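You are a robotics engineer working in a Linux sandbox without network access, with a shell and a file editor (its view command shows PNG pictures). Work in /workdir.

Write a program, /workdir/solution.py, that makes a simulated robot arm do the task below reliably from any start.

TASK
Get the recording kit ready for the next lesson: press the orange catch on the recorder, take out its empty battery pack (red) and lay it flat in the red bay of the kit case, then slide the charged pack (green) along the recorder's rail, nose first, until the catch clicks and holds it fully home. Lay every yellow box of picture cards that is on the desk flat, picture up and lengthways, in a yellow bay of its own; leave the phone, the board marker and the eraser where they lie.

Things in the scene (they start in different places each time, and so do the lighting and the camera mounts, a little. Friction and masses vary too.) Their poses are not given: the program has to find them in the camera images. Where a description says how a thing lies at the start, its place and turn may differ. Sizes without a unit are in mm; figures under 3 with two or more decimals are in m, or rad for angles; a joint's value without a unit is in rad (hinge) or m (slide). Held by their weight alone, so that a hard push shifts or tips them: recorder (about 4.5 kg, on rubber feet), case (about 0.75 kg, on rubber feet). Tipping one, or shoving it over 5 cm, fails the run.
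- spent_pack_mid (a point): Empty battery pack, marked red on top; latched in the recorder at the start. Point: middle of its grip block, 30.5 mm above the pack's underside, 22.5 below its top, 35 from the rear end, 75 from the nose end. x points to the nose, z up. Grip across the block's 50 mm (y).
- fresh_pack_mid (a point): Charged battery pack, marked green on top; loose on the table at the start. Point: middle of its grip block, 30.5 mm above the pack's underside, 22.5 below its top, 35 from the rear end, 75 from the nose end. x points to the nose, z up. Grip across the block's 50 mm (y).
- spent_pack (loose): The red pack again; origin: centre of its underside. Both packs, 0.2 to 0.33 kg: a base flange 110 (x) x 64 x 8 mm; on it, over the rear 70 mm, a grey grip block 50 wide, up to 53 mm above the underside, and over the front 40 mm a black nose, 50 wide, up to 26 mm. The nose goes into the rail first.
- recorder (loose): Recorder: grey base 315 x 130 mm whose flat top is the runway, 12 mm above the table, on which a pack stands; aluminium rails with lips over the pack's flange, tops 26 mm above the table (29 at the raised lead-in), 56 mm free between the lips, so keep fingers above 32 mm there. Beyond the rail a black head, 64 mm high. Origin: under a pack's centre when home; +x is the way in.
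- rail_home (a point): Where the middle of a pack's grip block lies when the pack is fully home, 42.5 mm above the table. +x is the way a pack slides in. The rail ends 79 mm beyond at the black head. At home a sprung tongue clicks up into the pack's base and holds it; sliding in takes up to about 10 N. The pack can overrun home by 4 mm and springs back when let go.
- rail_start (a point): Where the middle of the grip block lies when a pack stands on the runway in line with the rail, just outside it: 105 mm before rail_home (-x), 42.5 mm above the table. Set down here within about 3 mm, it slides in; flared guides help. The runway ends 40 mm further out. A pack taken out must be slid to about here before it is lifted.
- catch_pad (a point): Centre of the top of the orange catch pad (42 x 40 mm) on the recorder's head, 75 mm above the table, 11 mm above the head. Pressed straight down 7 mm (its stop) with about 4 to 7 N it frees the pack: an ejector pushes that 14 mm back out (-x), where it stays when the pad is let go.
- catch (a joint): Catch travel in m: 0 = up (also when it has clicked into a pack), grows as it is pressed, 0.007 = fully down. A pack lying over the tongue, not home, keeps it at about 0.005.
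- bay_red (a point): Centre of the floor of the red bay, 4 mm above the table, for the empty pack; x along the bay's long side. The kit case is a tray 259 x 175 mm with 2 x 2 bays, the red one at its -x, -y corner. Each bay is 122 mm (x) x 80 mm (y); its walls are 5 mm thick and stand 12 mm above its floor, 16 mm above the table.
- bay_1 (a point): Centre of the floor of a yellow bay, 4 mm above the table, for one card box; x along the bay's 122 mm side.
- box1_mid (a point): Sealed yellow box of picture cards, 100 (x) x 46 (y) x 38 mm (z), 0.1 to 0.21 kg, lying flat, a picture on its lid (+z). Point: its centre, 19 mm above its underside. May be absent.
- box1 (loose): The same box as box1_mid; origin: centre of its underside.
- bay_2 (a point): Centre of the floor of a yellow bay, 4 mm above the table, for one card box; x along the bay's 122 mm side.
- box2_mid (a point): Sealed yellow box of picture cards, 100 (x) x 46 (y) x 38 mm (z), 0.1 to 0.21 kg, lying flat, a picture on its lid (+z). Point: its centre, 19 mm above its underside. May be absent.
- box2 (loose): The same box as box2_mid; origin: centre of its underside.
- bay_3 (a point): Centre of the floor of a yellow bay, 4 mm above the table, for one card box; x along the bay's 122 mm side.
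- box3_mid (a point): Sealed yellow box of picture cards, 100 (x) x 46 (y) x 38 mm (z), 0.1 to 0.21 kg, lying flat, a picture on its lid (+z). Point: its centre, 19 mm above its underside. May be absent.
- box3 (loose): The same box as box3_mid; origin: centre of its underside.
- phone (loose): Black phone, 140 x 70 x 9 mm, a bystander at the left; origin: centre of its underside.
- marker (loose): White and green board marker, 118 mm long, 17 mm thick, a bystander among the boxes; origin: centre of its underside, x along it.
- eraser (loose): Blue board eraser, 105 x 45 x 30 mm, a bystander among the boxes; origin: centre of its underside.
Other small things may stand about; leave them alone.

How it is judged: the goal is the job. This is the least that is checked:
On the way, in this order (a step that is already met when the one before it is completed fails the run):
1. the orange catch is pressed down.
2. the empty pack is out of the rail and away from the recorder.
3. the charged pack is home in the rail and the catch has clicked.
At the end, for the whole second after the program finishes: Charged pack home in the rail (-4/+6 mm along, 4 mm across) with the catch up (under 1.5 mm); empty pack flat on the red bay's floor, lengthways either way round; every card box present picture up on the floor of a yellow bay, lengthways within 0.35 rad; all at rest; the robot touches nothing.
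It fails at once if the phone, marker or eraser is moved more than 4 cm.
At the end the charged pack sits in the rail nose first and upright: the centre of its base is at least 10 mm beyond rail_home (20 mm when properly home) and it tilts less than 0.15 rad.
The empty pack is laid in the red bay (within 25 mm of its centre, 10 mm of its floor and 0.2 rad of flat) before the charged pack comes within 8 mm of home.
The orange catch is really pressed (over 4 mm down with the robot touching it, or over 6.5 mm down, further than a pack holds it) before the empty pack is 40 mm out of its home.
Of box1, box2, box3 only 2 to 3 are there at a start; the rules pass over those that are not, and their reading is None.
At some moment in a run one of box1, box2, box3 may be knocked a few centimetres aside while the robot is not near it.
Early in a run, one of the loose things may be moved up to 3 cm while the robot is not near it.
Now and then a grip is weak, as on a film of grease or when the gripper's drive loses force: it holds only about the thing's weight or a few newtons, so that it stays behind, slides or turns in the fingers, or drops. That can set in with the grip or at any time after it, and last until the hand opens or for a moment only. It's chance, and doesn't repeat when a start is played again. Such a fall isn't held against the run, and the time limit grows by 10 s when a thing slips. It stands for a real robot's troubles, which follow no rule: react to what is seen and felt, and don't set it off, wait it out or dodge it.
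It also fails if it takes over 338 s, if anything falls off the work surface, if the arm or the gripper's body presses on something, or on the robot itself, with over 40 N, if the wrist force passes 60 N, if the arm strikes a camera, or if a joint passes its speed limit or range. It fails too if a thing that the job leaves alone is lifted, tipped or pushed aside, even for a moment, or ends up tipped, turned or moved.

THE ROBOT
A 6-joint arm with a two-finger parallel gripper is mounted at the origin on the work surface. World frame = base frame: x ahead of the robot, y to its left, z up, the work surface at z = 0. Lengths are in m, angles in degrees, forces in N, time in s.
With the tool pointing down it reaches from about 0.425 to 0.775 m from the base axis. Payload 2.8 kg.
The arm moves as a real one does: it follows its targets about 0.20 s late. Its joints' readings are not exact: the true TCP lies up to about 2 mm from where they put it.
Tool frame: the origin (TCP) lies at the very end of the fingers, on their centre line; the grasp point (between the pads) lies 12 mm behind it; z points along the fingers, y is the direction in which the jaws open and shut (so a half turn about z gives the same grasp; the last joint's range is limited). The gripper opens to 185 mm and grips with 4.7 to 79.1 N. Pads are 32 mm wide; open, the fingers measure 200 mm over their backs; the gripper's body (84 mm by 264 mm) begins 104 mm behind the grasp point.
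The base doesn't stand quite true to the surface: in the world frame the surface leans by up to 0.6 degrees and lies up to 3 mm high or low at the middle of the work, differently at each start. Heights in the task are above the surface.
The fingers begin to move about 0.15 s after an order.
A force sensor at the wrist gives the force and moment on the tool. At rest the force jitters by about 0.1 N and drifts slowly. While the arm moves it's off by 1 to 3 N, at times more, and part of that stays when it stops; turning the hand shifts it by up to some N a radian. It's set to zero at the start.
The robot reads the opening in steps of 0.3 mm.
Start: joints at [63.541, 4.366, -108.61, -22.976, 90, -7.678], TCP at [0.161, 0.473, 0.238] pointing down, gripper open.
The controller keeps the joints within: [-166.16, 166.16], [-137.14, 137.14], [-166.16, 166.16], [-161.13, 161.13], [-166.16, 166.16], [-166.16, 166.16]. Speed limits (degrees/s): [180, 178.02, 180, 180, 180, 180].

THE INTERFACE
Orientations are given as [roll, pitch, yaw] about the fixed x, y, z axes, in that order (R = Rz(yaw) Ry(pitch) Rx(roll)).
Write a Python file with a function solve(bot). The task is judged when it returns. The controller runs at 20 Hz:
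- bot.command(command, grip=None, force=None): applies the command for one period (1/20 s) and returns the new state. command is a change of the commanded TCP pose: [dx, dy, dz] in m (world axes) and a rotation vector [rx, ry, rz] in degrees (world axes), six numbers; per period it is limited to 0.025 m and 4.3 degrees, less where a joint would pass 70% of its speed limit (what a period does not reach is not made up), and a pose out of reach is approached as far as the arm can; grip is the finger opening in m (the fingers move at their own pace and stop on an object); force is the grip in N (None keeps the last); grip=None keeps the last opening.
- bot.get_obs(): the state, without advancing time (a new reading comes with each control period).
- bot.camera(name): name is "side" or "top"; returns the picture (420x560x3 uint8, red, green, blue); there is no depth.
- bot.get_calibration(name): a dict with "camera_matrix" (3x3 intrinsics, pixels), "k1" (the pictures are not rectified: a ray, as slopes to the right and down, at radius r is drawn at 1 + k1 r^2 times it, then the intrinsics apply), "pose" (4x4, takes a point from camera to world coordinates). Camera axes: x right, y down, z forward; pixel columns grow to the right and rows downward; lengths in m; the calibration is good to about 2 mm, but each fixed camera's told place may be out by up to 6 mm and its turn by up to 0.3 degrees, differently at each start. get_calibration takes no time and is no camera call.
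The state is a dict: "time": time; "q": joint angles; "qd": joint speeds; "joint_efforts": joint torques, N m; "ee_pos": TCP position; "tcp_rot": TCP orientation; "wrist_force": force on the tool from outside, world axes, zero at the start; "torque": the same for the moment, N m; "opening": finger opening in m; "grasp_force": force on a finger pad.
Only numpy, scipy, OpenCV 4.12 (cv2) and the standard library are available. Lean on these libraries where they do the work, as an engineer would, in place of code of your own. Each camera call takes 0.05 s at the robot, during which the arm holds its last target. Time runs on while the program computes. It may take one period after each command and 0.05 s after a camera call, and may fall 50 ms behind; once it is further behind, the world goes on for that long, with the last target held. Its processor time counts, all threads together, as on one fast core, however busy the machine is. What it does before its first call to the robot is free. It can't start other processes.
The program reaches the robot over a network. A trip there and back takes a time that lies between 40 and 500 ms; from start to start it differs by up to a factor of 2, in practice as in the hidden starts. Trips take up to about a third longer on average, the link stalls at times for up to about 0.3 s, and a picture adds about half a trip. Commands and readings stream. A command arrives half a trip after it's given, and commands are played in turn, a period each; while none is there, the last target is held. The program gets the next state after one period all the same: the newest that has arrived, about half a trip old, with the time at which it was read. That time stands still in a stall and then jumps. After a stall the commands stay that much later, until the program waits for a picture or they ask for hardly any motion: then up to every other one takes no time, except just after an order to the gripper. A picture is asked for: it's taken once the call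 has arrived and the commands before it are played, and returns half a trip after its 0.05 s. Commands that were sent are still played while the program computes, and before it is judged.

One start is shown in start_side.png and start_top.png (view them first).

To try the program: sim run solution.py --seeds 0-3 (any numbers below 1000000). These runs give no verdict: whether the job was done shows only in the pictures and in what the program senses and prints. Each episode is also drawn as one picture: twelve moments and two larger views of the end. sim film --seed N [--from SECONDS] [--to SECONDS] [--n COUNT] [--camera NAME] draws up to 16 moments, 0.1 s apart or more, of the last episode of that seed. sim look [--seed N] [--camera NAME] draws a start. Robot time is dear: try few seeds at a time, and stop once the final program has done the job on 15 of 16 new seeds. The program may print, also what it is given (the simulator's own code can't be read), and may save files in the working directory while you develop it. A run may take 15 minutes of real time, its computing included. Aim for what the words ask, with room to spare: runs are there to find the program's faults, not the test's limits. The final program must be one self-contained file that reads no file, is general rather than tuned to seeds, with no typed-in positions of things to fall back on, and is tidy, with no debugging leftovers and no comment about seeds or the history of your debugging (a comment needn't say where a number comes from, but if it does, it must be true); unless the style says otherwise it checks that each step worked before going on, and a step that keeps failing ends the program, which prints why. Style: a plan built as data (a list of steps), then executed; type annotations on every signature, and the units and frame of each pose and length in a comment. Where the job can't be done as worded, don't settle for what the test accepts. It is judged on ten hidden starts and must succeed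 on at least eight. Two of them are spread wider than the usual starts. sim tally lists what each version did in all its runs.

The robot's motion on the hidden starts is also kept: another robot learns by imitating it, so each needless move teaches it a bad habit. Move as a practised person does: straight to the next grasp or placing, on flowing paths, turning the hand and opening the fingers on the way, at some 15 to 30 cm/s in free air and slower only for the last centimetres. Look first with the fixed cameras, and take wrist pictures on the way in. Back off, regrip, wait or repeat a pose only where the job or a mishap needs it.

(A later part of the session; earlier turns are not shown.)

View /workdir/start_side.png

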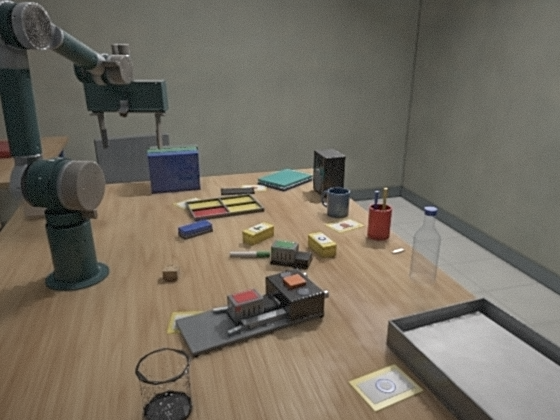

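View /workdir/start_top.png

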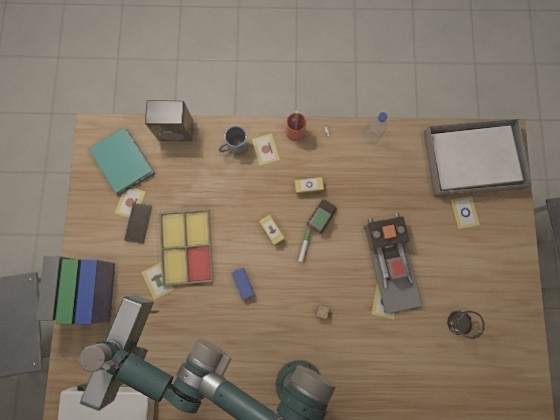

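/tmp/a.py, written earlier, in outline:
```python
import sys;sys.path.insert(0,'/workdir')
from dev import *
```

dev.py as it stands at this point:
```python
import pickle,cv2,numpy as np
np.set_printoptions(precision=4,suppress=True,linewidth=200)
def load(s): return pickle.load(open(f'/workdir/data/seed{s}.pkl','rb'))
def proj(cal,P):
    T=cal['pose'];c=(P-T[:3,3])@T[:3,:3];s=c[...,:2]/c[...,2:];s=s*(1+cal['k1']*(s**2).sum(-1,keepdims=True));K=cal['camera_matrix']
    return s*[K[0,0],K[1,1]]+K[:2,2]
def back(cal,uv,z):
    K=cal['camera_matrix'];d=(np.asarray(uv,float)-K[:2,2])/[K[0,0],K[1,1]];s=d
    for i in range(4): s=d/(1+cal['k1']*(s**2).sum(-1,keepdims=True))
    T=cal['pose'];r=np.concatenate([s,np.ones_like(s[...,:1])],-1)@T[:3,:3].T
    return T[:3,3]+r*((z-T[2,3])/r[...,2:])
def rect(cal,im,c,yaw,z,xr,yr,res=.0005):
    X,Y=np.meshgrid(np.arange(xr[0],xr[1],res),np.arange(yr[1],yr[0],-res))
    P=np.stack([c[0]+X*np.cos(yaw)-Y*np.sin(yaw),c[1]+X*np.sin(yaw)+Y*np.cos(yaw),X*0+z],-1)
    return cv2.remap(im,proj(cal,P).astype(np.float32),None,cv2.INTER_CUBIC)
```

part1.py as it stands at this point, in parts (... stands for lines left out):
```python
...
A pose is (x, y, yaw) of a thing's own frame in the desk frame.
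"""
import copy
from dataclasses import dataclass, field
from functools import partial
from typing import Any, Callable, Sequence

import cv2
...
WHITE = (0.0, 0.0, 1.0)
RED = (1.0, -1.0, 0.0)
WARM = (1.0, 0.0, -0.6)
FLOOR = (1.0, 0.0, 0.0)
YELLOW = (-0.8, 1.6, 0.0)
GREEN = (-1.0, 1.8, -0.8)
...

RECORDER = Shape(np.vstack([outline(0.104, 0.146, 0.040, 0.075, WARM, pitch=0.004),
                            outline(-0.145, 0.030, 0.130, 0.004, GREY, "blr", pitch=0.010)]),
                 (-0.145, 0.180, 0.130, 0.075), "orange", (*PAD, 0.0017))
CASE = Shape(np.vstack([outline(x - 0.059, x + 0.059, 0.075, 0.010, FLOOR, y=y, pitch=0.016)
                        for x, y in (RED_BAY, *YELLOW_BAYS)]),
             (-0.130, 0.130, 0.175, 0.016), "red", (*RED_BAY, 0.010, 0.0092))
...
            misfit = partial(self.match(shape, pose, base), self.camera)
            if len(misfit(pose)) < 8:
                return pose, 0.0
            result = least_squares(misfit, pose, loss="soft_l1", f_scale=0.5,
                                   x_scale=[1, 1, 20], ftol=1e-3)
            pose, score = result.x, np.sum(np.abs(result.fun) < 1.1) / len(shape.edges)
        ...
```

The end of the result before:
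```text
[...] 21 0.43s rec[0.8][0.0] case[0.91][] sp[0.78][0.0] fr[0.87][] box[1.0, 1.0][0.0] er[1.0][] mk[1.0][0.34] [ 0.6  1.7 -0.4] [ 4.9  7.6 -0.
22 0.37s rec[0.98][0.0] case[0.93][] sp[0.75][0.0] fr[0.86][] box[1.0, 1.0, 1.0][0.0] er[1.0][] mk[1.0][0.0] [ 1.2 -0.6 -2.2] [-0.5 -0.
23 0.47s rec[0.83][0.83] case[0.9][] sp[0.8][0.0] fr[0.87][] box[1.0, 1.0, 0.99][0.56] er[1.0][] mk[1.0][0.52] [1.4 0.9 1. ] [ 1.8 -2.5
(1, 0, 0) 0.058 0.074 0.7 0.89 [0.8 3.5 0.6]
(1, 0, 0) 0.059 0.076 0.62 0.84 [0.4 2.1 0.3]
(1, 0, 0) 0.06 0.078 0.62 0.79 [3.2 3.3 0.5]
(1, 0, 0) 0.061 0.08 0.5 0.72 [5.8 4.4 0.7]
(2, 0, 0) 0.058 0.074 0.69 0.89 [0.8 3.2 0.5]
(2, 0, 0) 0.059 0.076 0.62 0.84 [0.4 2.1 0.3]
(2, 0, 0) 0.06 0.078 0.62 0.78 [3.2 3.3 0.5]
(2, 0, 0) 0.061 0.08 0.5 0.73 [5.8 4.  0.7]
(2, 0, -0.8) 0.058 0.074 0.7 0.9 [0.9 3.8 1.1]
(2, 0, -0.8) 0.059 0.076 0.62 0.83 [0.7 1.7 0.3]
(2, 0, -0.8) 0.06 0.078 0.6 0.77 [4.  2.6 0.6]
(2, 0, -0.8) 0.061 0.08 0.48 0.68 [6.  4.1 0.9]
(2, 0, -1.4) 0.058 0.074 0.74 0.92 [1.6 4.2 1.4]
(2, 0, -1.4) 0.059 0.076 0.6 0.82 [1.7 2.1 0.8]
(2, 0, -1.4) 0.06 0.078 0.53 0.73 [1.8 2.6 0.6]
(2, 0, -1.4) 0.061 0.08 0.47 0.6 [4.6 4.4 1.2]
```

```bash
cd /workdir; python3 - <<'E'
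s=open('part1.py').read()
def R(a,b):
    global s
    assert a in s,a
    s=s.replace(a,b)
R('x - 0.059, x + 0.059, 0.075','x - 0.058, x + 0.058, 0.072')
R('FLOOR = (1.0, 0.0, 0.0)','FLOOR = (1.6, 0.0, -1.0)')
R('f_scale=0.5','f_scale=0.8')
R('(-0.145, 0.180, 0.130, 0.075), "orange", (*PAD, 0.0017))','(-0.145, 0.170, 0.130, 0.029), "orange", (*PAD, 0.0017))\nHEAD_BULK = (0.079, 0.182, 0.130, 0.075)    # the recorder\'s head and pad, as Shape.bulk')
open('part1.py','w').write(s)
E
cat > part2.py <<'E'


# ---------------------------------------------------------------- what lies where

class StepFailed(Exception):
    """A step did not have its effect; the message says what was seen or felt."""


@dataclass(eq=False)
class Thing:
    """What is believed about one thing."""
    name: str
    shape: Shape
    pose: Array             # desk frame
    seen: bool = True       # by the top camera, since it last moved
    doubtful: bool = False  # it did not feel right when it was last put in place


def corners(pose: Array, bulk: Sequence[float], margin: float = 0.0) -> Array:
    """Corners (m, desk frame) of a footprint grown by a margin (m)."""
    back, front, side = bulk[0] - margin, bulk[1] + margin, bulk[2] / 2 + margin
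    return to_desk(pose, [[back, -side, 0], [front, -side, 0], [front, side, 0], [back, side, 0]])


def distance(points: Array, pose: Array, bulk: Sequence[float]) -> Array:
    """Level distances (m) from points (desk frame) to a footprint; negative inside it."""
    local = (points - to_desk(pose, [(bulk[0] + bulk[1]) / 2, 0, 0])) @ np.transpose(
        [heading(pose[2]), heading(pose[2] + np.pi / 2)])
    beyond = np.abs(local) - [(bulk[1] - bulk[0]) / 2, bulk[2] / 2]
    return np.linalg.norm(np.maximum(beyond, 0), axis=-1) + np.minimum(beyond.max(-1), 0)


def hidden_by_arm(points: Array, eye: Array, hand: Array) -> bool:
    """Whether the arm at a hand pose hides any of the points from an eye (m, robot frame)."""
    def rays_at(height: float) -> Array:
        return points + (eye - points) * (hand[2] + height - points[:, 2:]) / eye[2]

    body, arm = hand[[0, 1, 3]], np.append(hand[:2], np.arctan2(hand[1], hand[0]))
    parts = [(0.12, body, (-0.03, 0.03, 0.264)), (PLATE_Z, body, (-0.03, 0.03, 0.264)),
             (0.32, arm, (-0.16, 0.04, 0.11)), (0.32, arm, (-0.8, -0.16, 0.22))]
    return any(distance(rays_at(height), pose, bulk).min() < 0 for height, pose, bulk in parts)


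class Scene:
    """The things on the desk, kept up to date from pictures and from touch."""

    def __init__(self, bot: Any) -> None:
        self.bot = bot
        self.top, self.side = (Camera(bot.get_calibration(name)) for name in ("top", "side"))
        self.true_top = self.top                            # corrected into the robot frame
        self.sightings: list[tuple[Array, Array]] = []      # plate centre (m, robot frame), pixel
        self.touches: list[Array] = []                      # surface points (m, robot frame)
        self.surface = np.zeros(3)                          # plane fitted to the touches
        self.catch_pressed = False

        picture = Picture(bot.camera("top"), self.top)
        self.sight_hand(picture)
        self.recorder = self.require(picture, "recorder", RECORDER)
        self.case = self.require(picture, "kit case", CASE)
        self.fresh = self.require(picture, "charged pack", FRESH_PACK)
        self.spent = Thing("empty pack", SPENT_PACK, self.recorder.pose)
        self.boxes = [Thing("card box", BOX, pose) for pose in picture.find(BOX)]
        self.bystanders = [Thing(name, shape, pose)
                           for name, shape in (("eraser", ERASER), ("marker", MARKER))
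                           for pose in picture.find(shape)[:1]]
        self.align_side_camera()

    @property
    def things(self) -> list[Thing]:
        """Everything known, supports first."""
        return [self.recorder, self.case, self.spent, self.fresh, *self.boxes, *self.bystanders]

    def require(self, picture: Picture, name: str, shape: Shape) -> Thing:
        """Find a thing that has to be there, in further pictures if need be."""
        for _ in range(3):
            poses = picture.find(shape)
            if poses:
                return Thing(name, shape, poses[0])
            picture = Picture(self.bot.camera("top"), self.top)
        raise StepFailed(f"the {name} is not to be seen")

    # Calibration

    def sight_hand(self, picture: Picture) -> None:
        """Correct the top camera by where it shows the resting gripper's top plate."""
        state = self.bot.get_obs()
        tool = Rotation.from_euler("xyz", state["tcp_rot"], degrees=True)
        plate = state["ee_pos"] + tool.apply([0.0, 0.0, -PLATE_Z])
        guess = np.append(plate[:2], np.radians(state["tcp_rot"][2] + 90))
        reach = 0.009 if len(self.sightings) > 1 else 0.018
        guess[:2] = self.top.locate(self.true_top.project(plate), plate[2])[:2]
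        pose, score = picture.fit(PLATE, [guess], plate[2] - PLATE_Z, reach)
        LOG("plate", (pose - guess) * [1e3, 1e3, 57], (pose[:2] - plate[:2]) * 1e3, round(score, 2))  #DBG
        if score < 0.7:
            return
        self.sightings.append((plate, self.top.project(np.append(pose[:2], plate[2]))))
        points, pixels = (np.array(column) for column in zip(*self.sightings))

        def misfit(change: Array) -> Array:
            errors = self.top.corrected(change * CAMERA_DOUBT).project(points) - pixels
            return np.append(errors / 0.35, change)
        change = least_squares(misfit, np.zeros(6), loss="soft_l1", f_scale=2, ftol=1e-3).x
        self.true_top = self.top.corrected(change * CAMERA_DOUBT)

    def align_side_camera(self) -> None:
        """Bring the side camera into the desk frame by the things that both cameras see."""
        told, picture = self.side, Picture(self.bot.camera("side"), self.side)
        posed = [(thing.shape, thing.pose, self.base(thing)) for thing in self.things]
        steps = np.arange(-8.0, 8.5)    # pixels
        slides = np.stack(np.meshgrid(steps, steps), -1).reshape(-1, 1, 2)
        scores = np.zeros(len(slides))
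        for shape, pose, base in posed:
            pixels, normals = picture.draw(shape, pose, base)
            scores += picture.contrast(shape, pixels + slides, normals).clip(-0.3, 1).mean(1)
        right, down = slides[scores.argmax(), 0] / told.focal
        change = np.append(np.zeros(3), told.axes @ [down, -right, 0.0]) / CAMERA_DOUBT
        picture.camera = told.corrected(change * CAMERA_DOUBT)
        matches = [(picture.match(*item), item[1]) for item in posed]

        def misfit(trial: Array) -> Array:
            camera = told.corrected(trial * CAMERA_DOUBT)
            return np.concatenate([trial] + [match(camera, pose) for match, pose in matches])
        change = least_squares(misfit, change, loss="soft_l1", ftol=1e-3).x
        self.side = told.corrected(change * CAMERA_DOUBT)

    def note_touch(self, point: Array) -> None:
        """Refit the surface's plane with one more felt point of it (m, robot frame)."""
        LOG("touch", point * 1e3, "expected %.1f" % (self.to_robot(point * [1, 1, 0])[2] * 1e3))  #DBG
        self.touches.append(point)
        rows = [self.plane_terms(touch) for touch in self.touches]
        level_prior = np.diag([0.3, 0.15, 0.15])
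        heights = np.append(np.array(self.touches)[:, 2], np.zeros(3))
        self.surface = np.linalg.lstsq(np.vstack([rows, level_prior]), heights, rcond=None)[0]

    @staticmethod
    def plane_terms(point: Array) -> Array:
        """1, x and y (m) of a point from the middle of the work area."""
        return np.append(1.0, point[:2] - np.mean(WORK_AREA, axis=1))

    def to_robot(self, point: Array) -> Array:
        """A point (m) from the desk frame into the robot frame."""
        z = point[2] + self.plane_terms(point) @ self.surface
        return self.true_top.locate(self.top.project(point), z)

    # Looking

    def survey(self, hand: Array, in_hand: Thing | None = None) -> None:
        """Update all things from a top picture; one that is hidden keeps its pose."""
        picture = Picture(self.bot.camera("top"), self.top)
        if in_hand is not None:
            self.sight_hand(picture)
        missing = [thing for thing in self.things
                   if thing is not in_hand and not self.follow(picture, thing, thing.pose)]
        for thing in missing:
            if in_hand and hidden_by_arm(corners(thing.pose, thing.shape.bulk),
                                         self.top.place, hand):
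                continue
            poses = self.unclaimed(picture, thing.shape, thing)
            thing.seen = bool(poses) and self.follow(picture, thing, min(
                poses, key=lambda pose: np.hypot(*(pose - thing.pose)[:2])))
            LOG("missing", thing.name, thing.seen, thing.pose)  #DBG
        if in_hand is None and len(self.boxes) < len(YELLOW_BAYS):
            self.boxes += [Thing("card box", BOX, pose) for pose in self.unclaimed(picture, BOX)]

    def unclaimed(self, picture: Picture, shape: Shape, thing: Thing | None = None) -> list[Array]:
        """Poses at which a shape is seen and no thing, other than the given one, is known."""
        taken = [other.pose for other in self.things if other.shape is shape and other is not thing]
        return [pose for pose in picture.find(shape)
                if all(np.hypot(*(pose - other)[:2]) > 0.03 for other in taken)]

    def follow(self, picture: Picture, thing: Thing, guess: Array) -> bool:
        """Update a thing if the picture shows it near a guessed pose."""
        base = self.base(Thing(thing.name, thing.shape, guess))
        pose, score = picture.fit(thing.shape, [guess], base, 0.009)
        if score <= 0.62:
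            return False
        moved = np.hypot(*(pose - thing.pose)[:2])
        if moved > 0.003 or not thing.seen: LOG("saw", thing.name, relative(pose, thing.pose) * [1e3, 1e3, 57], round(score, 2))  #DBG
        if score > 0.85 or moved > 0.005 or not thing.seen:
            thing.pose, thing.seen = pose, True
        return True

    def has_moved(self, thing: Thing) -> bool:
        """Whether the side camera, which sees under the hand, shows a thing off its pose."""
        picture, base = Picture(self.bot.camera("side"), self.side), self.base(thing)
        _, here = picture.search(thing.shape, [thing.pose], base, 0.006)
        turned = [thing.pose + [0, 0, turn] for turn in np.linspace(-0.45, 0.45, 7)]
        if here > 0.75:
            LOG("side", thing.name, round(here, 2))  #DBG
            return False
        _, elsewhere = picture.search(thing.shape, turned, base, 0.051)
        LOG("side", thing.name, round(here, 2), round(elsewhere, 2), (_ - thing.pose) * [1e3, 1e3, 57])  #DBG
        return elsewhere > max(here + 0.12, 0.45)

    def lag_on_rail(self, pack: Thing) -> float:
        """How far (m) the side camera shows a pack further in than it is believed to be."""
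        picture = Picture(self.bot.camera("side"), self.side)
        guesses = [shifted(pack.pose, along, across) for along in np.arange(-0.008, 0.1, 0.002)
                   for across in (-0.003, 0.0, 0.003)]
        pose, _ = picture.search(pack.shape, guesses, RUNWAY_Z, 0.0)
        LOG("lag", relative(pose, pack.pose) * 1e3, round(_, 2))  #DBG
        return relative(pose, pack.pose)[0]

    # Questions about the things

    def bay_pose(self, bay: Sequence[float]) -> Array:
        """Pose of a bay (m, case's own frame) in the desk frame."""
        return shifted(self.case.pose, *bay)

    def in_bay(self, thing: Thing, bay: Sequence[float]) -> bool:
        """Whether a thing lies within a bay's walls; clearly so if its landing felt wrong."""
        pose = self.bay_pose(bay)
        overlap = distance(corners(thing.pose, thing.shape.bulk), pose, (-0.061, 0.061, 0.080))
        return (overlap.max() < (-0.001 if thing.doubtful else 0.004)
                and abs(wrap(thing.pose[2] - pose[2], np.pi)) < 0.28)

    def on_rail(self, pack: Thing) -> bool:
        """Whether a pack stands in the rail or on the runway in line with it."""
        along, across, turn = relative(pack.pose, self.recorder.pose)
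        loose = along < -0.085
        return (pack.shape is not BOX and -0.135 < along < 0.015
                and abs(across) < (0.004 if loose else 0.010)
                and abs(turn) < (0.06 if loose else 0.15))

    def base(self, thing: Thing) -> float:
        """Height (m) above the surface of what a thing stands on."""
        middle = corners(thing.pose, thing.shape.bulk).mean(0)
        if distance(middle, self.recorder.pose, RECORDER.bulk) < 0 and thing is not self.recorder:
            return RUNWAY_Z if thing.shape is not RECORDER else 0.0
        if distance(middle, self.case.pose, CASE.bulk) < 0 and thing.shape is not CASE:
            bedded = any(self.in_bay(thing, bay) for bay in (RED_BAY, *YELLOW_BAYS))
            return BAY_FLOOR_Z if bedded else 0.012
        return 0.0

    def obstacles(self, apart_from: Thing | None) -> list[tuple[Array, Sequence[float]]]:
        """Pose and bulk, with its height taken from the surface, of everything but one thing."""
        return [(self.recorder.pose, HEAD_BULK)] + [
            (thing.pose, (*thing.shape.bulk[:3], thing.shape.bulk[3] + self.base(thing)))
            for thing in self.things if thing is not apart_from]

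    def loose_boxes(self) -> list[Thing]:
        """The boxes that are not in a yellow bay."""
        return [box for box in self.boxes if not any(self.in_bay(box, bay) for bay in YELLOW_BAYS)]

    def pack_freed(self) -> bool:
        """Whether the catch no longer holds the empty pack."""
        return self.catch_pressed

    def spent_stowed(self) -> bool:
        """Whether the empty pack lies in the red bay."""
        return self.in_bay(self.spent, RED_BAY)

    def fresh_home(self) -> bool:
        """Whether the charged pack is latched: the ejector would push any other back out."""
        return self.on_rail(self.fresh) and relative(self.fresh.pose, self.recorder.pose)[0] > -0.004

    def boxes_stowed(self) -> bool:
        """Whether every box lies in a yellow bay."""
        return not self.loose_boxes()

    def unseen(self) -> list[Thing]:
        """The packs and boxes that have not been seen since they last moved."""
        return [thing for thing in (self.spent, self.fresh, *self.boxes) if not thing.seen]

    def all_seen(self) -> bool:
        """Whether the top camera has confirmed where every pack and box lies."""
        return not self.unseen()


# ---------------------------------------------------------------- moving the arm
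# A hand pose is (x, y, z, yaw): the TCP in the robot frame (m), fingers down, and the yaw (rad,
# not wrapped) of the direction along the pads.

PERIOD = 0.05           # s
CRUISE = 0.29           # m/s in free air
ACCELERATION = 0.7      # m/s^2
CREEP = 0.009           # m/s while feeling for a surface; the force is known only some 0.6 s later
TURN_LENGTH = 0.215     # m of travel that take as long as one rad of turn
INNER_REACH = 0.425     # m from the base axis
OUTER_REACH = 0.775     # m from the base axis
BUMP_FORCE = 16.0       # N of change that end a move in free air


def wrist_allows(hand: Array) -> bool:
    """Whether the last joint is within its range, with a margin, at a hand pose."""
    base_joint = np.arctan2(hand[1], hand[0]) - np.arcsin(0.067 / np.hypot(*hand[:2]))
    return abs(base_joint - hand[3]) < np.radians(162)


def arch(start: Array, goal: Array, z: float) -> Array:
    """Hand poses on a rounded path: straight up to z (m), across and turning, straight down."""
    first, last = (np.r_[end[:2], max(z, end[2]), end[3:]] for end in (start, goal))
    share = np.linspace(0, 1, 121)[:, None]
    share = share ** 2 * (3 - 2 * share)        # samples crowd at the bends
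    across = first + share * (last - first)
    outward = (first + last)[:2] / np.hypot(*(first + last)[:2])
    least = min(INNER_REACH, np.hypot(*start[:2]), np.hypot(*goal[:2])) - 0.003
    while np.hypot(*across[:, :2].T).min() < least:
        across[:, :2] += 0.01 * share * (1 - share) * outward
    bend = min(0.5, 0.09 / max(np.hypot(*(last - first)[:2]), 1e-6))
    for end, top, away in ((start, first, share[:, 0]), (goal, last, 1 - share[:, 0])):
        across[:, 2] -= min(top[2] - end[2], 0.04) * (1 - np.sqrt((away / bend).clip(0, 1))) ** 2
    return np.vstack([np.linspace(start, across[0], 20), across, np.linspace(across[-1], goal, 20)])


def timed(path: Array, speed: float, end_speed: float, slow_length: float) -> Array:
    """A path of hand poses resampled to one for each period.

    It starts from rest, keeps under speed (m/s), eases off in bends and comes down gently to
    end_speed (m/s), at which it covers the last slow_length (m).
    """
    def lengths(poses: Array) -> Array:
        moves = np.diff(poses, axis=0)
        return np.maximum(np.linalg.norm(moves[:, :3], axis=1),
                          TURN_LENGTH * np.linalg.norm(moves[:, 3:], axis=1))

    def resampled(at: Array, known: Array, poses: Array) -> Array:
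        return np.column_stack([np.interp(at, known, column) for column in poses.T])

    along = np.append(0, np.cumsum(lengths(path) + 1e-9))
    even, step = np.linspace(0, along[-1], int(along[-1] / 0.002) + 3, retstep=True)
    path = resampled(even, along, path)
    curvature = np.linalg.norm(np.gradient(np.gradient(path[:, :3], step, axis=0), step, axis=0),
                               axis=1)
    limit = np.minimum(speed, np.sqrt(1.2 / (curvature + 1e-6)))
    limit = np.minimum(limit, end_speed + 7.0 * np.maximum(even[-1] - slow_length - even, 0))
    limit[0] = 0.0
    gain = 2 * ACCELERATION * np.abs(even[:, None] - even)
    speeds = np.sqrt(np.min(limit ** 2 + gain, axis=1))
    times = np.append(0, np.cumsum(2 * step / (speeds[1:] + speeds[:-1])))
    return resampled(np.linspace(0, times[-1], int(times[-1] / PERIOD) + 2)[1:], times, path)


def orientation(hand: Array) -> Rotation:
    """The tool's orientation in the robot frame at a hand pose."""
    return Rotation.from_euler("xyz", [np.pi, 0.0, hand[3]])


class Arm:
    """Streams hand poses to the robot and keeps its latest readings."""

    def __init__(self, bot: Any) -> None:
        self.bot = bot
        state = bot.get_obs()
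        self.hand = np.append(state["ee_pos"], np.radians(state["tcp_rot"][2]))     # as commanded
        self.forces = [np.array(state["wrist_force"])]

    @property
    def position(self) -> Array:
        """The TCP as last read (m, robot frame)."""
        return np.array(self.bot.get_obs()["ee_pos"])

    @property
    def opening(self) -> float:
        """The fingers' opening as last read (m)."""
        return self.bot.get_obs()["opening"]

    @property
    def force(self) -> Array:
        """The force on the tool as last read (N, robot frame)."""
        return np.array(self.bot.get_obs()["wrist_force"])

    def usual_force(self) -> Array:
        """The force (N, robot frame) over the last moments, from which a contact is told."""
        return np.median(self.forces[-12:], axis=0)

    def tick(self, hand: Array, opening: float | None = None, grip: float | None = None) -> None:
        """Command a hand pose for one period, perhaps with an opening (m) and a grip (N)."""
        turn = (orientation(hand) * orientation(self.hand).inv()).as_rotvec(degrees=True)
        self.bot.command(np.append(hand[:3] - self.hand[:3], turn), opening, grip)
        self.hand = np.array(hand)
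        self.forces.append(self.force)

    def wait(self, until: Callable[[], bool], seconds: float) -> bool:
        """Hold still until a condition is met; False if the time runs out first."""
        for _ in range(round(seconds / PERIOD)):
            if until():
                return True
            self.tick(self.hand)
        return until()

    def run(self, path: Array, until: Callable[[], bool], speed: float = CRUISE,
            end_speed: float = 0.02, slow_length: float = 0.0, opening: float | None = None,
            give: Callable[[], Array] | None = None) -> bool:
        """Follow a path (see timed); True if the condition cut it short.

        The fingers are set to opening (m) on the way. give returns, for each period, a shift
        (m, robot frame) of the rest of the path.
        """
        poses = timed(path, speed, end_speed, slow_length)
        step = np.zeros_like(self.hand)
        for index in range(len(poses)):
            if until():
                self.brake(step)
                return True
            if give is not None:
                poses[:, :3] += give()
            step = poses[index] - self.hand
            self.tick(poses[index], opening if index == len(poses) // 3 else None)
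        return until()

    def line(self, point: Array) -> Array:
        """The straight path from here to a point (m, robot frame)."""
        return np.array([self.hand, np.append(point, self.hand[3:])])

    def brake(self, step: Array) -> None:
        """Come to rest from a move of one step a period, without going any lower."""
        periods = int(np.hypot(*step[:2]) / 0.004)
        for share in np.linspace(1, 0, periods + 2)[1:-1]:
            hand = self.hand + share * step
            hand[2] = max(hand[2], self.hand[2])
            self.tick(hand)

    def relax(self) -> None:
        """Stop pressing: bring the commanded position back to where the hand is."""
        gap = np.linalg.norm(self.position - self.hand[:3])
        for hand in np.linspace(*self.line(self.position), int(gap / 0.01) + 2)[1:]:
            self.tick(hand)

    def settle(self) -> None:
        """Wait for the free hand to arrive; if it falls short, go on from where it is."""
        if not self.wait(lambda: np.linalg.norm(self.position - self.hand[:3]) < 0.002, 1.5):
            LOG("RESYNC", (self.position - self.hand[:3]) * 1e3)  #DBG
            self.hand[:3] = self.position


# ---------------------------------------------------------------- handling things

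@dataclass(frozen=True)
class Grip:
    """A way to hold a thing; lengths in m in the thing's own frame."""
    along: float        # x of the TCP
    height: float       # z of the TCP
    width: float        # of the thing between the pads
    force: float        # N
    gap: float = 0.012  # between each open pad and the thing
    turn: float = 0.0   # rad from the thing's x to the direction along the pads


PACK_GRIP = Grip(along=0.010, height=0.026, width=0.050, force=25.0)    # near its centre of mass
BOX_GRIP = Grip(along=0.0, height=0.016, width=0.046, force=18.0)
HOVER = 0.022           # m from the fingertips down to a thing at the last look
HEADROOM = 0.025        # m kept over whatever the hand or its load passes
RAIL_START = -0.108     # m from rail_home along the rail
EJECTED = -0.014        # m from rail_home along the rail


class Job:
    """The actions of which the plan is made. Each raises StepFailed if it does not work."""

    def __init__(self, bot: Any) -> None:
        self.scene = Scene(bot)
        self.arm = Arm(bot)
        self.load: Thing | None = None      # the thing between the fingers
        self.grip = PACK_GRIP               # how it is held
        self.load_turn = 0.0                # rad from the hand's yaw to the load's

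    # Choosing

    def hand_at(self, pose: Array, base: float, grip: Grip, half_turns: int = 0) -> Array:
        """The hand pose for a grip on a thing at a pose, standing base (m) above the surface."""
        point = self.scene.to_robot(to_desk(pose, [grip.along, 0.0, base + grip.height]))
        return np.append(point, wrap(pose[2]) + grip.turn + half_turns * np.pi)

    def choose_grip(self, thing: Thing) -> tuple[Grip, float]:
        """The grip that best keeps the fingers off the neighbours, and the room (m) it has."""
        usual = BOX_GRIP if thing.shape is BOX else PACK_GRIP
        if self.scene.on_rail(thing):
            return usual, usual.gap
        if thing.shape is BOX:
            grips = [replace(usual, along=along) for along in (0.0, -0.01, 0.01, -0.02, 0.02)]
            grips += [replace(usual, height=0.023), replace(usual, width=0.100, turn=np.pi / 2)]
        else:
            grips = [replace(usual, along=along) for along in (0.010, 0.018, 0.0, -0.012)]
            grips += [replace(usual, height=0.036)]
        base, obstacles = self.scene.base(thing), self.scene.obstacles(thing)

        def room(grip: Grip) -> float:
            frame = shifted(thing.pose, grip.along) + [0, 0, grip.turn]
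            fingers = to_desk(frame, [[x, side * (grip.width / 2 + grip.gap + 0.008), 0]
                                      for x in np.linspace(-0.016, 0.016, 7) for side in (-1, 1)])
            return min([grip.gap] + [distance(fingers, pose, bulk).min() for pose, bulk in obstacles
                                     if bulk[3] > base + grip.height - 0.0035])

        options = [(replace(grip, gap=gap), 0.0007 * rank) for rank, grip in enumerate(grips)
                   for gap in (0.014, 0.010, 0.007, 0.005, 0.003)]
        best = max(options, key=lambda option: min(room(option[0]), 0.007) - option[1])[0]
        return best, room(best)

    def choose_turns(self, thing: Thing, grip: Grip,
                     goals: Sequence[Array]) -> tuple[int, Array, int] | None:
        """Half turns at the pick, goal pose and half turns there that turn the hand least."""
        options = []
        for first, goal, extra in product(range(-2, 3), goals, (-2, 0, 2)):
            pick = self.hand_at(thing.pose, 0.0, grip, first)
            place = self.hand_at(goal, 0.0, grip, first + extra)
            if wrist_allows(pick) and wrist_allows(place):
                turning = abs(pick[3] - self.arm.hand[3]) + abs(place[3] - pick[3])
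                options.append((turning + 0.3 * abs(place[3]), (first, goal, first + extra)))
        return min(options, key=lambda option: option[0])[1] if options else None

    def free_pose(self, thing: Thing, yaws: Sequence[float], margin: float) -> Array:
        """The nearest pose at one of the yaws (rad) with a margin (m) of bare desk around it."""
        steps = np.arange(-0.3, 0.301, 0.02)
        poses = [np.append(thing.pose[:2] + move, yaw) for yaw in yaws
                 for move in product(steps, steps)]
        poses.sort(key=lambda pose: np.hypot(*(pose - thing.pose)[:2]))
        right, left = sorted([self.scene.recorder.pose[1], self.scene.case.pose[1]])
        taken = [np.float32(corners(*item)[:, :2]) for item in self.scene.obstacles(thing)]
        for pose in poses:
            if right < pose[1] < left and INNER_REACH + 0.02 < np.hypot(*pose[:2]) < OUTER_REACH - 0.06:
                needed = np.float32(corners(pose, thing.shape.bulk, margin)[:, :2])
                if not any(cv2.intersectConvexConvex(needed, other)[0] > 0 for other in taken):
                    return pose
        raise StepFailed(f"there is no free place for the {thing.name}")

    # Basic moves

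    def dropped(self) -> bool:
        """Whether the fingers have closed past the load."""
        return self.load is not None and self.arm.opening < self.grip.width - 0.006

    def move(self, path: Array, opening: float | None = None) -> None:
        """Follow a path through free air, setting the fingers to opening (m) on the way."""
        arm, usual = self.arm, self.arm.usual_force()
        if arm.run(path, lambda: np.linalg.norm(arm.force - usual) > BUMP_FORCE
                   and np.linalg.norm(arm.force) > BUMP_FORCE, opening=opening):
            arm.relax()
            raise StepFailed("the hand bumped into something")

    def path_to(self, goal: Array) -> Array:
        """An arch to a hand pose that takes the hand and its load over what is in the way."""
        start = self.arm.hand
        track = arch(start, goal, 0.0)[:, :3]
        radius, hang = (0.085, self.grip.height) if self.load else (0.075, 0.0)
        tallest = max([0.03] + [bulk[3] for pose, bulk in self.scene.obstacles(self.load)
                                if distance(track, pose, bulk).min() < radius])
        return arch(start, goal, max(tallest + HEADROOM + hang, goal[2] + 0.012))

    def note_load(self) -> None:
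        """Believe the load to be where the hand was last read."""
        yaw = np.radians(self.arm.bot.get_obs()["tcp_rot"][2]) + self.load_turn
        self.load.pose = shifted(np.append(self.arm.position[:2], yaw), -self.grip.along)
        self.load.seen = False

    def check_load(self) -> None:
        """Give up the step if the load has left the fingers."""
        if self.dropped():
            raise StepFailed(f"the {self.load.name} slipped out of the fingers")

    def pick(self, thing: Thing, grip: Grip, half_turns: int) -> Array:
        """Go to a thing and grip it; returns the force (N) read just before the fingers shut."""
        arm, scene = self.arm, self.scene
        goal = self.hand_at(thing.pose, scene.base(thing), grip, half_turns)
        LOG("pick", thing.name, thing.pose, grip, goal)  #DBG
        opening = grip.width + 2 * grip.gap
        if scene.on_rail(thing):
            self.move(self.path_to(goal), opening)
        else:
            hover = goal.copy()
            hover[2] += thing.shape.bulk[3] + HOVER - grip.height
            self.move(self.path_to(hover), opening)
            if scene.has_moved(thing):
                thing.seen = False
                raise StepFailed(f"the {thing.name} has been moved")
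            thing.seen = False
            self.move(arm.line(goal[:3]))
        free = arm.usual_force()
        self.load, self.grip, self.load_turn = thing, grip, thing.pose[2] - goal[3]
        thing.doubtful = True
        arm.tick(arm.hand, grip.width - 0.014, grip.force)
        for _ in range(3):
            arm.tick(arm.hand)
        scene.survey(arm.hand, thing)
        if not arm.wait(lambda: arm.opening < grip.width + 0.004, 1.5):
            raise StepFailed(f"the fingers did not shut squarely on the {thing.name}")
        LOG("gripped %.1f" % (arm.opening * 1e3), (arm.position - arm.hand[:3]) * 1e3, arm.force - free)  #DBG
        self.check_load()
        return free

    def set_down(self, goal: Array, doubt: float) -> tuple[float, Array]:
        """Carry the load to a hand pose, good to doubt (m) in height, and lower it until it stands.

        Returns how far (m) above the goal it landed, and the force (N) read while it hung.
        """
        arm = self.arm
        hanging = arm.usual_force()

        def stopped() -> bool:
            nonlocal hanging
            gap = arm.position - goal[:3]
            if gap[2] > 0.02 or np.hypot(*gap[:2]) > 0.01:
                hanging = arm.usual_force()
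                return self.dropped() or (rising() and np.linalg.norm(arm.force) > 1.5 * BUMP_FORCE)
            return self.dropped() or (rising() and arm.force[2] - hanging[2] > 4.5)

        def rising() -> bool:
            return len(arm.forces) > begun + 16

        begun = len(arm.forces)
        deepest = goal.copy()
        deepest[2] -= doubt + 0.004
        path = np.vstack([self.path_to(goal), deepest])
        felt = (arm.run(path, stopped, end_speed=CREEP, slow_length=2 * doubt + 0.002)
                or arm.wait(stopped, 1.2))
        self.check_load()
        arm.relax()
        gap = arm.position - goal[:3]
        LOG("landed", gap * 1e3, felt, arm.force - hanging)  #DBG
        if not felt or np.hypot(*gap[:2]) > 0.01:
            raise StepFailed(f"the {self.load.name} did not come down where it should")
        return gap[2], hanging

    def release(self) -> None:
        """Let go of the load, and look around while the fingers open."""
        arm, thing = self.arm, self.load
        self.note_load()
        opening = max(self.grip.width, arm.opening) + 2 * min(self.grip.gap, 0.007)
        arm.tick(arm.hand, opening)
        self.load = None
        self.scene.survey(arm.hand, thing)
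        arm.wait(lambda: arm.opening > opening - 0.005, 1.0)

    def slide(self, along: float, free: Array, force_limit: float, slow_length: float) -> bool:
        """Slide the held pack to a place on the rail (m from rail_home), giving way across it.

        free is the force (N) read with nothing pressing; the last slow_length (m) go slowly.
        Returns whether the pack resisted with more than force_limit (N).
        """
        arm, rail = self.arm, self.scene.recorder.pose
        axis = heading(rail[2])
        here, there = (self.hand_at(shifted(rail, x), RUNWAY_Z, self.grip)[:3]
                       for x in (relative(self.load.pose, rail)[0], along))
        way = (there - here) * ((there - arm.hand[:3]) @ axis) / ((there - here) @ axis)

        def give() -> Array:
            force = arm.force - free
            return 1e-5 * (force - (force @ axis) * axis)

        def resisted() -> bool:
            return -np.sign(way @ axis) * ((arm.force - free) @ axis) > force_limit

        arm.run(arm.line(arm.hand[:3] + way), lambda: resisted() or self.dropped(),
                speed=0.06 if slow_length else 0.09, slow_length=slow_length, give=give)
        if slow_length:
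            arm.wait(resisted, 0.9)
        LOG("slid", (arm.position - there) * 1e3, arm.force - free)  #DBG
        self.check_load()
        return resisted()

    def lay_in_bay(self, goal: Array, half_turns: int) -> None:
        """Carry the load to a pose on a bay's floor and let go of it."""
        thing, scene = self.load, self.scene
        doubt = 0.003 if len(scene.touches) > 1 else 0.006
        high, _ = self.set_down(self.hand_at(goal, BAY_FLOOR_Z, self.grip, half_turns), doubt)
        if high > doubt + 0.003:
            raise StepFailed(f"the {thing.name} touched down {high * 1000:.0f} mm too soon")
        scene.note_touch(self.arm.position - (BAY_FLOOR_Z + self.grip.height) * UP)
        thing.doubtful = False
        self.release()

    def bay_goals(self, thing: Thing, bay: Sequence[float]) -> list[Array]:
        """The two poses in which a thing lies lengthways in the middle of a bay."""
        middle = (thing.shape.bulk[0] + thing.shape.bulk[1]) / 2
        return [shifted(self.scene.bay_pose(bay) + [0, 0, turn], -middle) for turn in (0, np.pi)]

    def put_aside(self, thing: Thing, yaws: Sequence[float]) -> None:
        """Move a thing to the nearest free place on the desk, at one of the yaws (rad)."""
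        grip, _ = self.choose_grip(thing)
        first, goal, last = self.choose_turns(thing, grip, [self.free_pose(thing, yaws, 0.018)])
        self.pick(thing, grip, first)
        self.set_down(self.hand_at(goal, 0.0, grip, last), 0.003)
        self.release()

    # The steps

    def press_catch(self) -> None:
        """Press the pad to its stop with shut fingers, which also tells the surface's height."""
        arm, scene = self.arm, self.scene
        pad = scene.to_robot(to_desk(scene.recorder.pose, PAD))
        self.move(self.path_to(np.append(pad + HOVER * UP, wrap(scene.recorder.pose[2], np.pi))), 0.0)
        if scene.has_moved(scene.spent):
            scene.spent.seen = False
            raise StepFailed("the recorder has been moved")
        free = arm.usual_force()[2]

        def touching() -> bool:
            return arm.force[2] - free > 2.2 and arm.position[2] < pad[2] + 0.011

        if not arm.run(arm.line(pad - 0.02 * UP), touching, end_speed=0.014, slow_length=0.025):
            raise StepFailed("the fingers did not find the catch")
        top = arm.position[2]
        arm.run(arm.line(np.append(pad[:2], top - 0.0105)), lambda: arm.force[2] - free > 14,
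                speed=0.02)
        arm.wait(lambda: arm.position[2] < top - 0.003, 0.8)
        scene.survey(arm.hand, scene.spent)
        arm.wait(lambda: arm.force[2] - free > 9, 0.8)
        travel = top - arm.position[2]
        LOG("press", travel * 1e3, arm.force[2] - free)  #DBG
        if travel < 0.0045:
            raise StepFailed(f"the catch went down only {travel * 1000:.0f} mm")
        scene.note_touch(arm.position - (PAD[2] - 0.007) * UP)
        scene.catch_pressed = True
        scene.spent.pose = shifted(scene.recorder.pose, EJECTED)

    def stow_spent_pack(self) -> None:
        """Draw the empty pack out of the rail, if it is still there, and lay it in the red bay."""
        scene, pack = self.scene, self.scene.spent
        rail, railed = scene.recorder.pose, scene.on_rail(pack)
        along = relative(pack.pose, rail)[0]
        if railed:
            pack.pose = shifted(rail, along)
        grip, _ = self.choose_grip(pack)
        first, goal, last = self.choose_turns(pack, grip, self.bay_goals(pack, RED_BAY))
        in_case = relative(goal, scene.case.pose)
        free = self.pick(pack, grip, first)
        if railed and along > RAIL_START + 0.004:
            if self.slide(RAIL_START, free, 22.0, 0.0):
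                self.arm.relax()
                scene.catch_pressed = along < EJECTED - 0.005
                raise StepFailed("the empty pack sticks in the rail")
            pack.pose = shifted(rail, RAIL_START)
            for _ in range(4):
                self.arm.tick(self.arm.hand)
            lag = scene.lag_on_rail(pack)
            if lag > 0.012:
                raise StepFailed("the empty pack slid in the fingers")
        self.lay_in_bay(np.append(shifted(scene.case.pose, *in_case[:2])[:2], goal[2]), last)

    def fit_fresh_pack(self) -> None:
        """Stand the charged pack on the runway, if it is not there yet, and slide it home."""
        arm, scene, pack = self.arm, self.scene, self.scene.fresh
        rail, railed = scene.recorder.pose, scene.on_rail(pack)
        if railed:
            pack.pose = shifted(rail, relative(pack.pose, rail)[0])
        grip, _ = self.choose_grip(pack)
        turns = self.choose_turns(pack, grip, [rail])
        if turns is None:       # the wrist cannot bring the nose round in one go
            self.put_aside(pack, [pack.pose[2] + turn for turn in (-0.9, 0.9)])
            return
        first, _, last = turns
        free = self.pick(pack, grip, first)
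        if not railed:
            start = shifted(scene.recorder.pose, RAIL_START)
            high, hanging = self.set_down(self.hand_at(start, RUNWAY_Z, grip, last), 0.004)
            if high > 0.007:
                raise StepFailed(f"the charged pack touched down {high * 1000:.0f} mm too soon")
            pack.pose, free = start, hanging + 3.0 * UP
        if not scene.spent.seen:
            scene.survey(arm.hand, pack)
        if not scene.spent_stowed():
            raise StepFailed("the empty pack is not in its bay")
        stopped = self.slide(0.012, free, 18.0, 0.022)
        arm.relax()
        self.note_load()
        if not stopped or relative(pack.pose, scene.recorder.pose)[0] < -0.002:
            raise StepFailed("the charged pack was not felt to reach the end of the rail")
        self.release()
        pack.pose = scene.recorder.pose

    def stow_box(self) -> None:
        """Lay the nearest box with room for the fingers in the nearest free yellow bay."""
        scene = self.scene
        grips = {box: self.choose_grip(box) for box in scene.loose_boxes()}
        box = min(grips, key=lambda box: (not box.seen, -min(grips[box][1], 0.006),
                                          np.hypot(*(box.pose[:2] - self.arm.hand[:2]))))
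        if not box.seen:
            raise StepFailed("a card box is not where it was")
        grip = grips[box][0]
        free = [bay for bay in YELLOW_BAYS if all(
            distance(to_desk(scene.case.pose, [*bay, 0.0]), other.pose, BOX.bulk) > 0.03
            for other in scene.boxes if other is not box)]
        if not free:
            raise StepFailed("no yellow bay is free")
        bay = min(free, key=lambda bay: np.hypot(*(scene.bay_pose(bay) - box.pose)[:2]))
        first, goal, last = self.choose_turns(box, grip, self.bay_goals(box, bay))
        self.pick(box, grip, first)
        self.lay_in_bay(goal, last)

    def stand_back(self) -> None:
        """Let go, withdraw just far enough for the top camera to see the work, and look."""
        arm, scene = self.arm, self.scene
        if self.load is not None:
            self.release()
        for margin in (0.012, 0.08):
            wanted = scene.unseen() or [scene.spent]
            points = np.vstack([corners(thing.pose, thing.shape.bulk, grown) for thing in wanted
                                for grown in (-0.02, 0.0, margin)])
            self.move(self.path_to(self.vantage(points)))
            arm.settle()
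            scene.survey(arm.hand)
            if scene.all_seen():
                return
        raise StepFailed(f"the {scene.unseen()[0].name} is nowhere to be seen the right way up")

    def vantage(self, points: Array) -> Array:
        """The nearest raised hand pose at which the arm hides none of the points (m, desk frame)."""
        here = self.arm.hand
        bearing = np.arctan2(here[1], here[0])
        hands = [np.array([*radius * heading(bearing + swing)[:2], 0.15, here[3] + swing])
                 for swing in np.linspace(-1.2, 1.2, 31) for radius in (0.45, 0.52, 0.6)]
        hands = [hand for hand in hands if hand[0] > 0.25 and abs(hand[1]) < 0.45]
        return min(hands, key=lambda hand: (hidden_by_arm(points, self.scene.top.place, hand),
                                            np.linalg.norm(hand[:3] - here[:3])))


# ---------------------------------------------------------------- the plan

@dataclass(frozen=True)
class Step:
    """An action, and the check on the scene that tells when it is no longer needed."""
    name: str
    action: Callable[[Job], None]
    done: Callable[[Scene], bool]
    tries: int


PLAN = [
    Step("press the catch", Job.press_catch, Scene.pack_freed, 4),
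    Step("lay the empty pack in the red bay", Job.stow_spent_pack, Scene.spent_stowed, 5),
    Step("slide the charged pack home", Job.fit_fresh_pack, Scene.fresh_home, 6),
    Step("lay a card box in a yellow bay", Job.stow_box, Scene.boxes_stowed, 9),
    Step("look the work over", Job.stand_back, Scene.all_seen, 4),
]


def execute(plan: Sequence[Step], job: Job) -> None:
    """Always do the first step that is not done, so that work which came undone is redone."""
    tries: Counter[str] = Counter()
    while step := next((step for step in plan if not step.done(job.scene)), None):
        if tries[step.name] == step.tries:
            raise StepFailed(f"could not {step.name} in {step.tries} tries")
        tries[step.name] += 1
        LOG("STEP", step.name)  #DBG
        try:
            step.action(job)
        except StepFailed as failure:
            print(f"Trying to {step.name}: {failure}.")
            job.stand_back()


def solve(bot: Any) -> None:
    """Get the recording kit ready, or say why that was not possible."""
    bot = Spy(bot)  #DBG
    try:
        execute(PLAN, Job(bot))
        print("The kit is ready.")
    except StepFailed as failure:
        print(f"Stopped: {failure}.")
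    finally: bot.save()  #DBG
E
sed -i 's/^from dataclasses import dataclass, field/from collections import Counter\nfrom dataclasses import dataclass, replace/; s/^from typing/from itertools import product\nfrom typing/' part1.py
cat > spy.py <<'E'


import pickle, hashlib
np.set_printoptions(precision=2, suppress=True, linewidth=200)
_S = {}
def LOG(*a):
    if 'b' in _S: _S['b'].text.append('%6.2f ' % _S['b'].get_obs()['time'] + ' '.join(str(x) for x in a))
class Spy:
    def __init__(s, b): s.b = b; s.log = []; s.pics = []; s.text = []; _S['b'] = s
    def get_obs(s): return s.b.get_obs()
    def get_calibration(s, n): return s.b.get_calibration(n)
    def command(s, c, g=None, f=None):
        o = s.b.command(c, g, f); s.log.append((np.array(c), g, o)); return o
    def camera(s, n):
        im = s.b.camera(n); s.pics.append((n, im, s.b.get_obs())); return im
    def save(s):
        c = {n: s.b.get_calibration(n) for n in ('top', 'side')}
        h = hashlib.md5(np.asarray(c['top']['pose']).tobytes()).hexdigest()[:6]
        pickle.dump(dict(cal=c, log=s.log, pics=s.pics, text=s.text), open(f'/workdir/data/r_{h}.pkl', 'wb')); print('ID', h)
E
cat part1.py part2.py > src.py
cat > go.sh <<'E'
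#!/bin/bash
cd /workdir; cat src.py spy.py > dbg.py; grep -v '#DBG' src.py > solution.py
sim run dbg.py --seeds $1 > /tmp/o.txt; cat /tmp/o.txt >> runs.log; grep -v '^ *ID\|printed:' /tmp/o.txt | sed 's/(forces smoothed.*limit)//'
python3 - $2 <<'P'
import re,os,pickle,sys
for s,h in re.findall(r'seed (\d+):.*?ID (\w{6})',open('/tmp/o.txt').read(),re.S):
    os.rename(f'data/r_{h}.pkl',f'data/run{s}.pkl');t='\n'.join(pickle.load(open(f'data/run{s}.pkl','rb'))['text']);open(f'data/run{s}.txt','w').write(t+'\n')
    if len(sys.argv)>1: print('==',s);print(t)
P
E
chmod +x go.sh; cat src.py spy.py > dbg.py
cat > /tmp/s.py <<'E'
import sys,time;sys.path.insert(0,'/workdir')
from dev import *
import dbg
from dbg import *
class B:
    def __init__(s,d):s.d=d
    def get_obs(s):return s.d['obs']
    def get_calibration(s,n):return s.d['cal_'+n]
    def camera(s,n):return s.d[n][0]
rng=np.random.default_rng(0)
for s in range(24):
    t=time.process_time();j=Job(B(load(s)));sc=j.scene;t=time.process_time()-t;P=Picture(sc.bot.camera('side'),sc.side);o=[]
    for th in [sc.spent,sc.fresh,*sc.boxes]:
        p=th.pose;q=P.search(th.shape,[p],sc.base(th),.006)[1];fa=sc.has_moved(th);miss=0
        g,r=j.choose_grip(th)
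        for a in np.arange(8)*np.pi/4:
            th.pose=p+.018*heading(a);miss+=not sc.has_moved(th)
        th.pose=p;o.append('%.2f%s m%d (%d,%d,%d)'%(q,' FALSE' if fa else '',miss,g.along*1e3,g.gap*1e3,r*1e3))
    print(s,'%.2f'%t,round(Picture(sc.bot.camera('top'),sc.top).fit(CASE,[sc.case.pose],0,.003)[1],2),*o,sep=' | ')
E
python3 /tmp/s.py
```

```text
0 | 0.49 | 0.97 | 0.42 m1 (10,12,12) | 0.74 m0 (10,14,14) | 1.00 m3 (0,14,14) | 0.99 m2 (0,14,14)
1 | 0.58 | 0.98 | 0.51 m2 (10,12,12) | 0.63 m1 (10,14,14) | 0.94 m2 (0,14,14) | 0.97 m0 (0,14,14) | 0.96 m1 (0,14,14)
2 | 0.53 | 0.78 | 0.20 m8 (10,12,12) | 0.49 m2 (10,14,14) | 0.86 m0 (0,14,14) | 0.90 m0 (0,14,14) | 0.85 m0 (0,14,14)
3 | 0.49 | 0.98 | 0.32 FALSE m1 (10,12,12) | 0.66 m4 (10,14,14) | 0.97 m4 (0,14,14) | 0.97 m2 (0,14,14) | 0.99 m1 (0,14,14)
4 | 0.55 | 0.95 | 0.41 m5 (10,12,12) | 0.64 m1 (10,14,14) | 0.95 m0 (0,14,14) | 1.00 m4 (0,14,14)
5 | 0.67 | 0.98 | 0.45 m2 (10,12,12) | 0.74 m1 (10,14,14) | 0.97 m1 (0,14,14) | 0.96 m1 (0,14,14)
6 | 0.48 | 0.94 | 0.38 m8 (10,12,12) | 0.67 m2 (10,14,14) | 0.88 m0 (0,14,9) | 0.90 m0 (0,14,14) | 0.96 m2 (0,14,14)
7 | 0.54 | 0.94 | 0.62 m0 (10,12,12) | 0.74 m2 (10,14,14) | 0.94 m6 (0,14,14) | 0.99 m1 (0,14,8) | 0.88 m0 (0,14,14)
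8 | 0.52 | 0.98 | 0.33 FALSE m3 (10,12,12) | 0.68 m2 (10,14,14) | 0.93 m0 (0,14,13) | 0.88 m0 (0,14,14)
9 | 0.64 | 0.97 | 0.34 FALSE m3 (10,12,12) | 0.60 m2 (10,14,14) | 1.00 m4 (0,14,14) | 0.99 m2 (0,14,14)
10 | 0.57 | 0.92 | 0.48 m1 (10,12,12) | 0.57 m1 (10,14,14) | 0.90 m0 (0,14,14) | 0.97 m2 (0,14,14)
11 | 0.66 | 0.94 | 0.27 m5 (10,12,12) | 0.87 m2 (10,14,14) | 0.95 m0 (0,14,14) | 0.82 m0 (0,14,14) | 1.00 m0 (0,14,9)
12 | 0.53 | 0.91 | 0.58 m2 (10,12,12) | 0.78 m3 (10,14,14) | 0.87 m0 (0,14,14) | 0.94 m2 (0,14,14) | 0.95 m1 (0,14,14)
13 | 0.60 | 0.99 | 0.36 FALSE m1 (10,12,12) | 0.63 m2 (10,14,14) | 0.95 m0 (0,14,14) | 0.93 m2 (0,14,7)
14 | 0.80 | 0.99 | 0.63 m2 (10,12,12) | 0.67 m4 (10,14,14) | 0.96 m3 (0,14,8) | 0.94 m2 (0,14,13)
15 | 0.63 | 0.99 | 0.42 m8 (10,12,12) | 0.66 m2 (10,14,14) | 0.99 m2 (0,14,14) | 0.99 m1 (0,14,14) | 0.96 m1 (0,14,14)
16 | 0.62 | 0.93 | 0.56 m2 (10,12,12) | 0.65 m1 (10,14,14) | 0.96 m0 (0,14,14) | 0.97 m3 (0,14,14)
17 | 0.64 | 0.97 | 0.71 m1 (10,12,12) | 0.63 m3 (10,14,14) | 0.93 m1 (0,14,13) | 0.96 m1 (0,14,14)
18 | 0.67 | 0.91 | 0.56 m2 (10,12,12) | 0.68 m4 (10,14,14) | 0.99 m3 (0,14,14) | 0.94 m2 (0,14,14)
19 | 0.60 | 0.92 | 0.63 m0 (10,12,12) | 0.63 m5 (10,14,14) | 0.93 m3 (0,14,14) | 0.93 m2 (0,14,14) | 0.96 m1 (0,14,14)
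20 | 0.48 | 0.98 | 0.44 FALSE m1 (10,12,12) | 0.68 m1 (10,14,14) | 0.94 m1 (0,14,14) | 0.99 m4 (0,14,14)
21 | 0.33 | 0.97 | 0.40 m2 (10,12,12) | 0.65 m2 (10,14,14) | 0.95 m4 (0,14,14) | 0.98 m2 (0,14,14)
22 | 0.38 | 0.95 | 0.30 m8 (10,12,12) | 0.57 m3 (10,14,14) | 0.97 m1 (0,14,14) | 0.96 m2 (0,14,14) | 0.92 m2 (0,14,14)
23 | 0.50 | 0.88 | 0.40 m2 (10,12,12) | 0.91 m1 (10,14,14) | 1.00 m3 (0,14,14) | 0.99 m2 (0,14,14) | 1.00 m4 (0,14,14)
```

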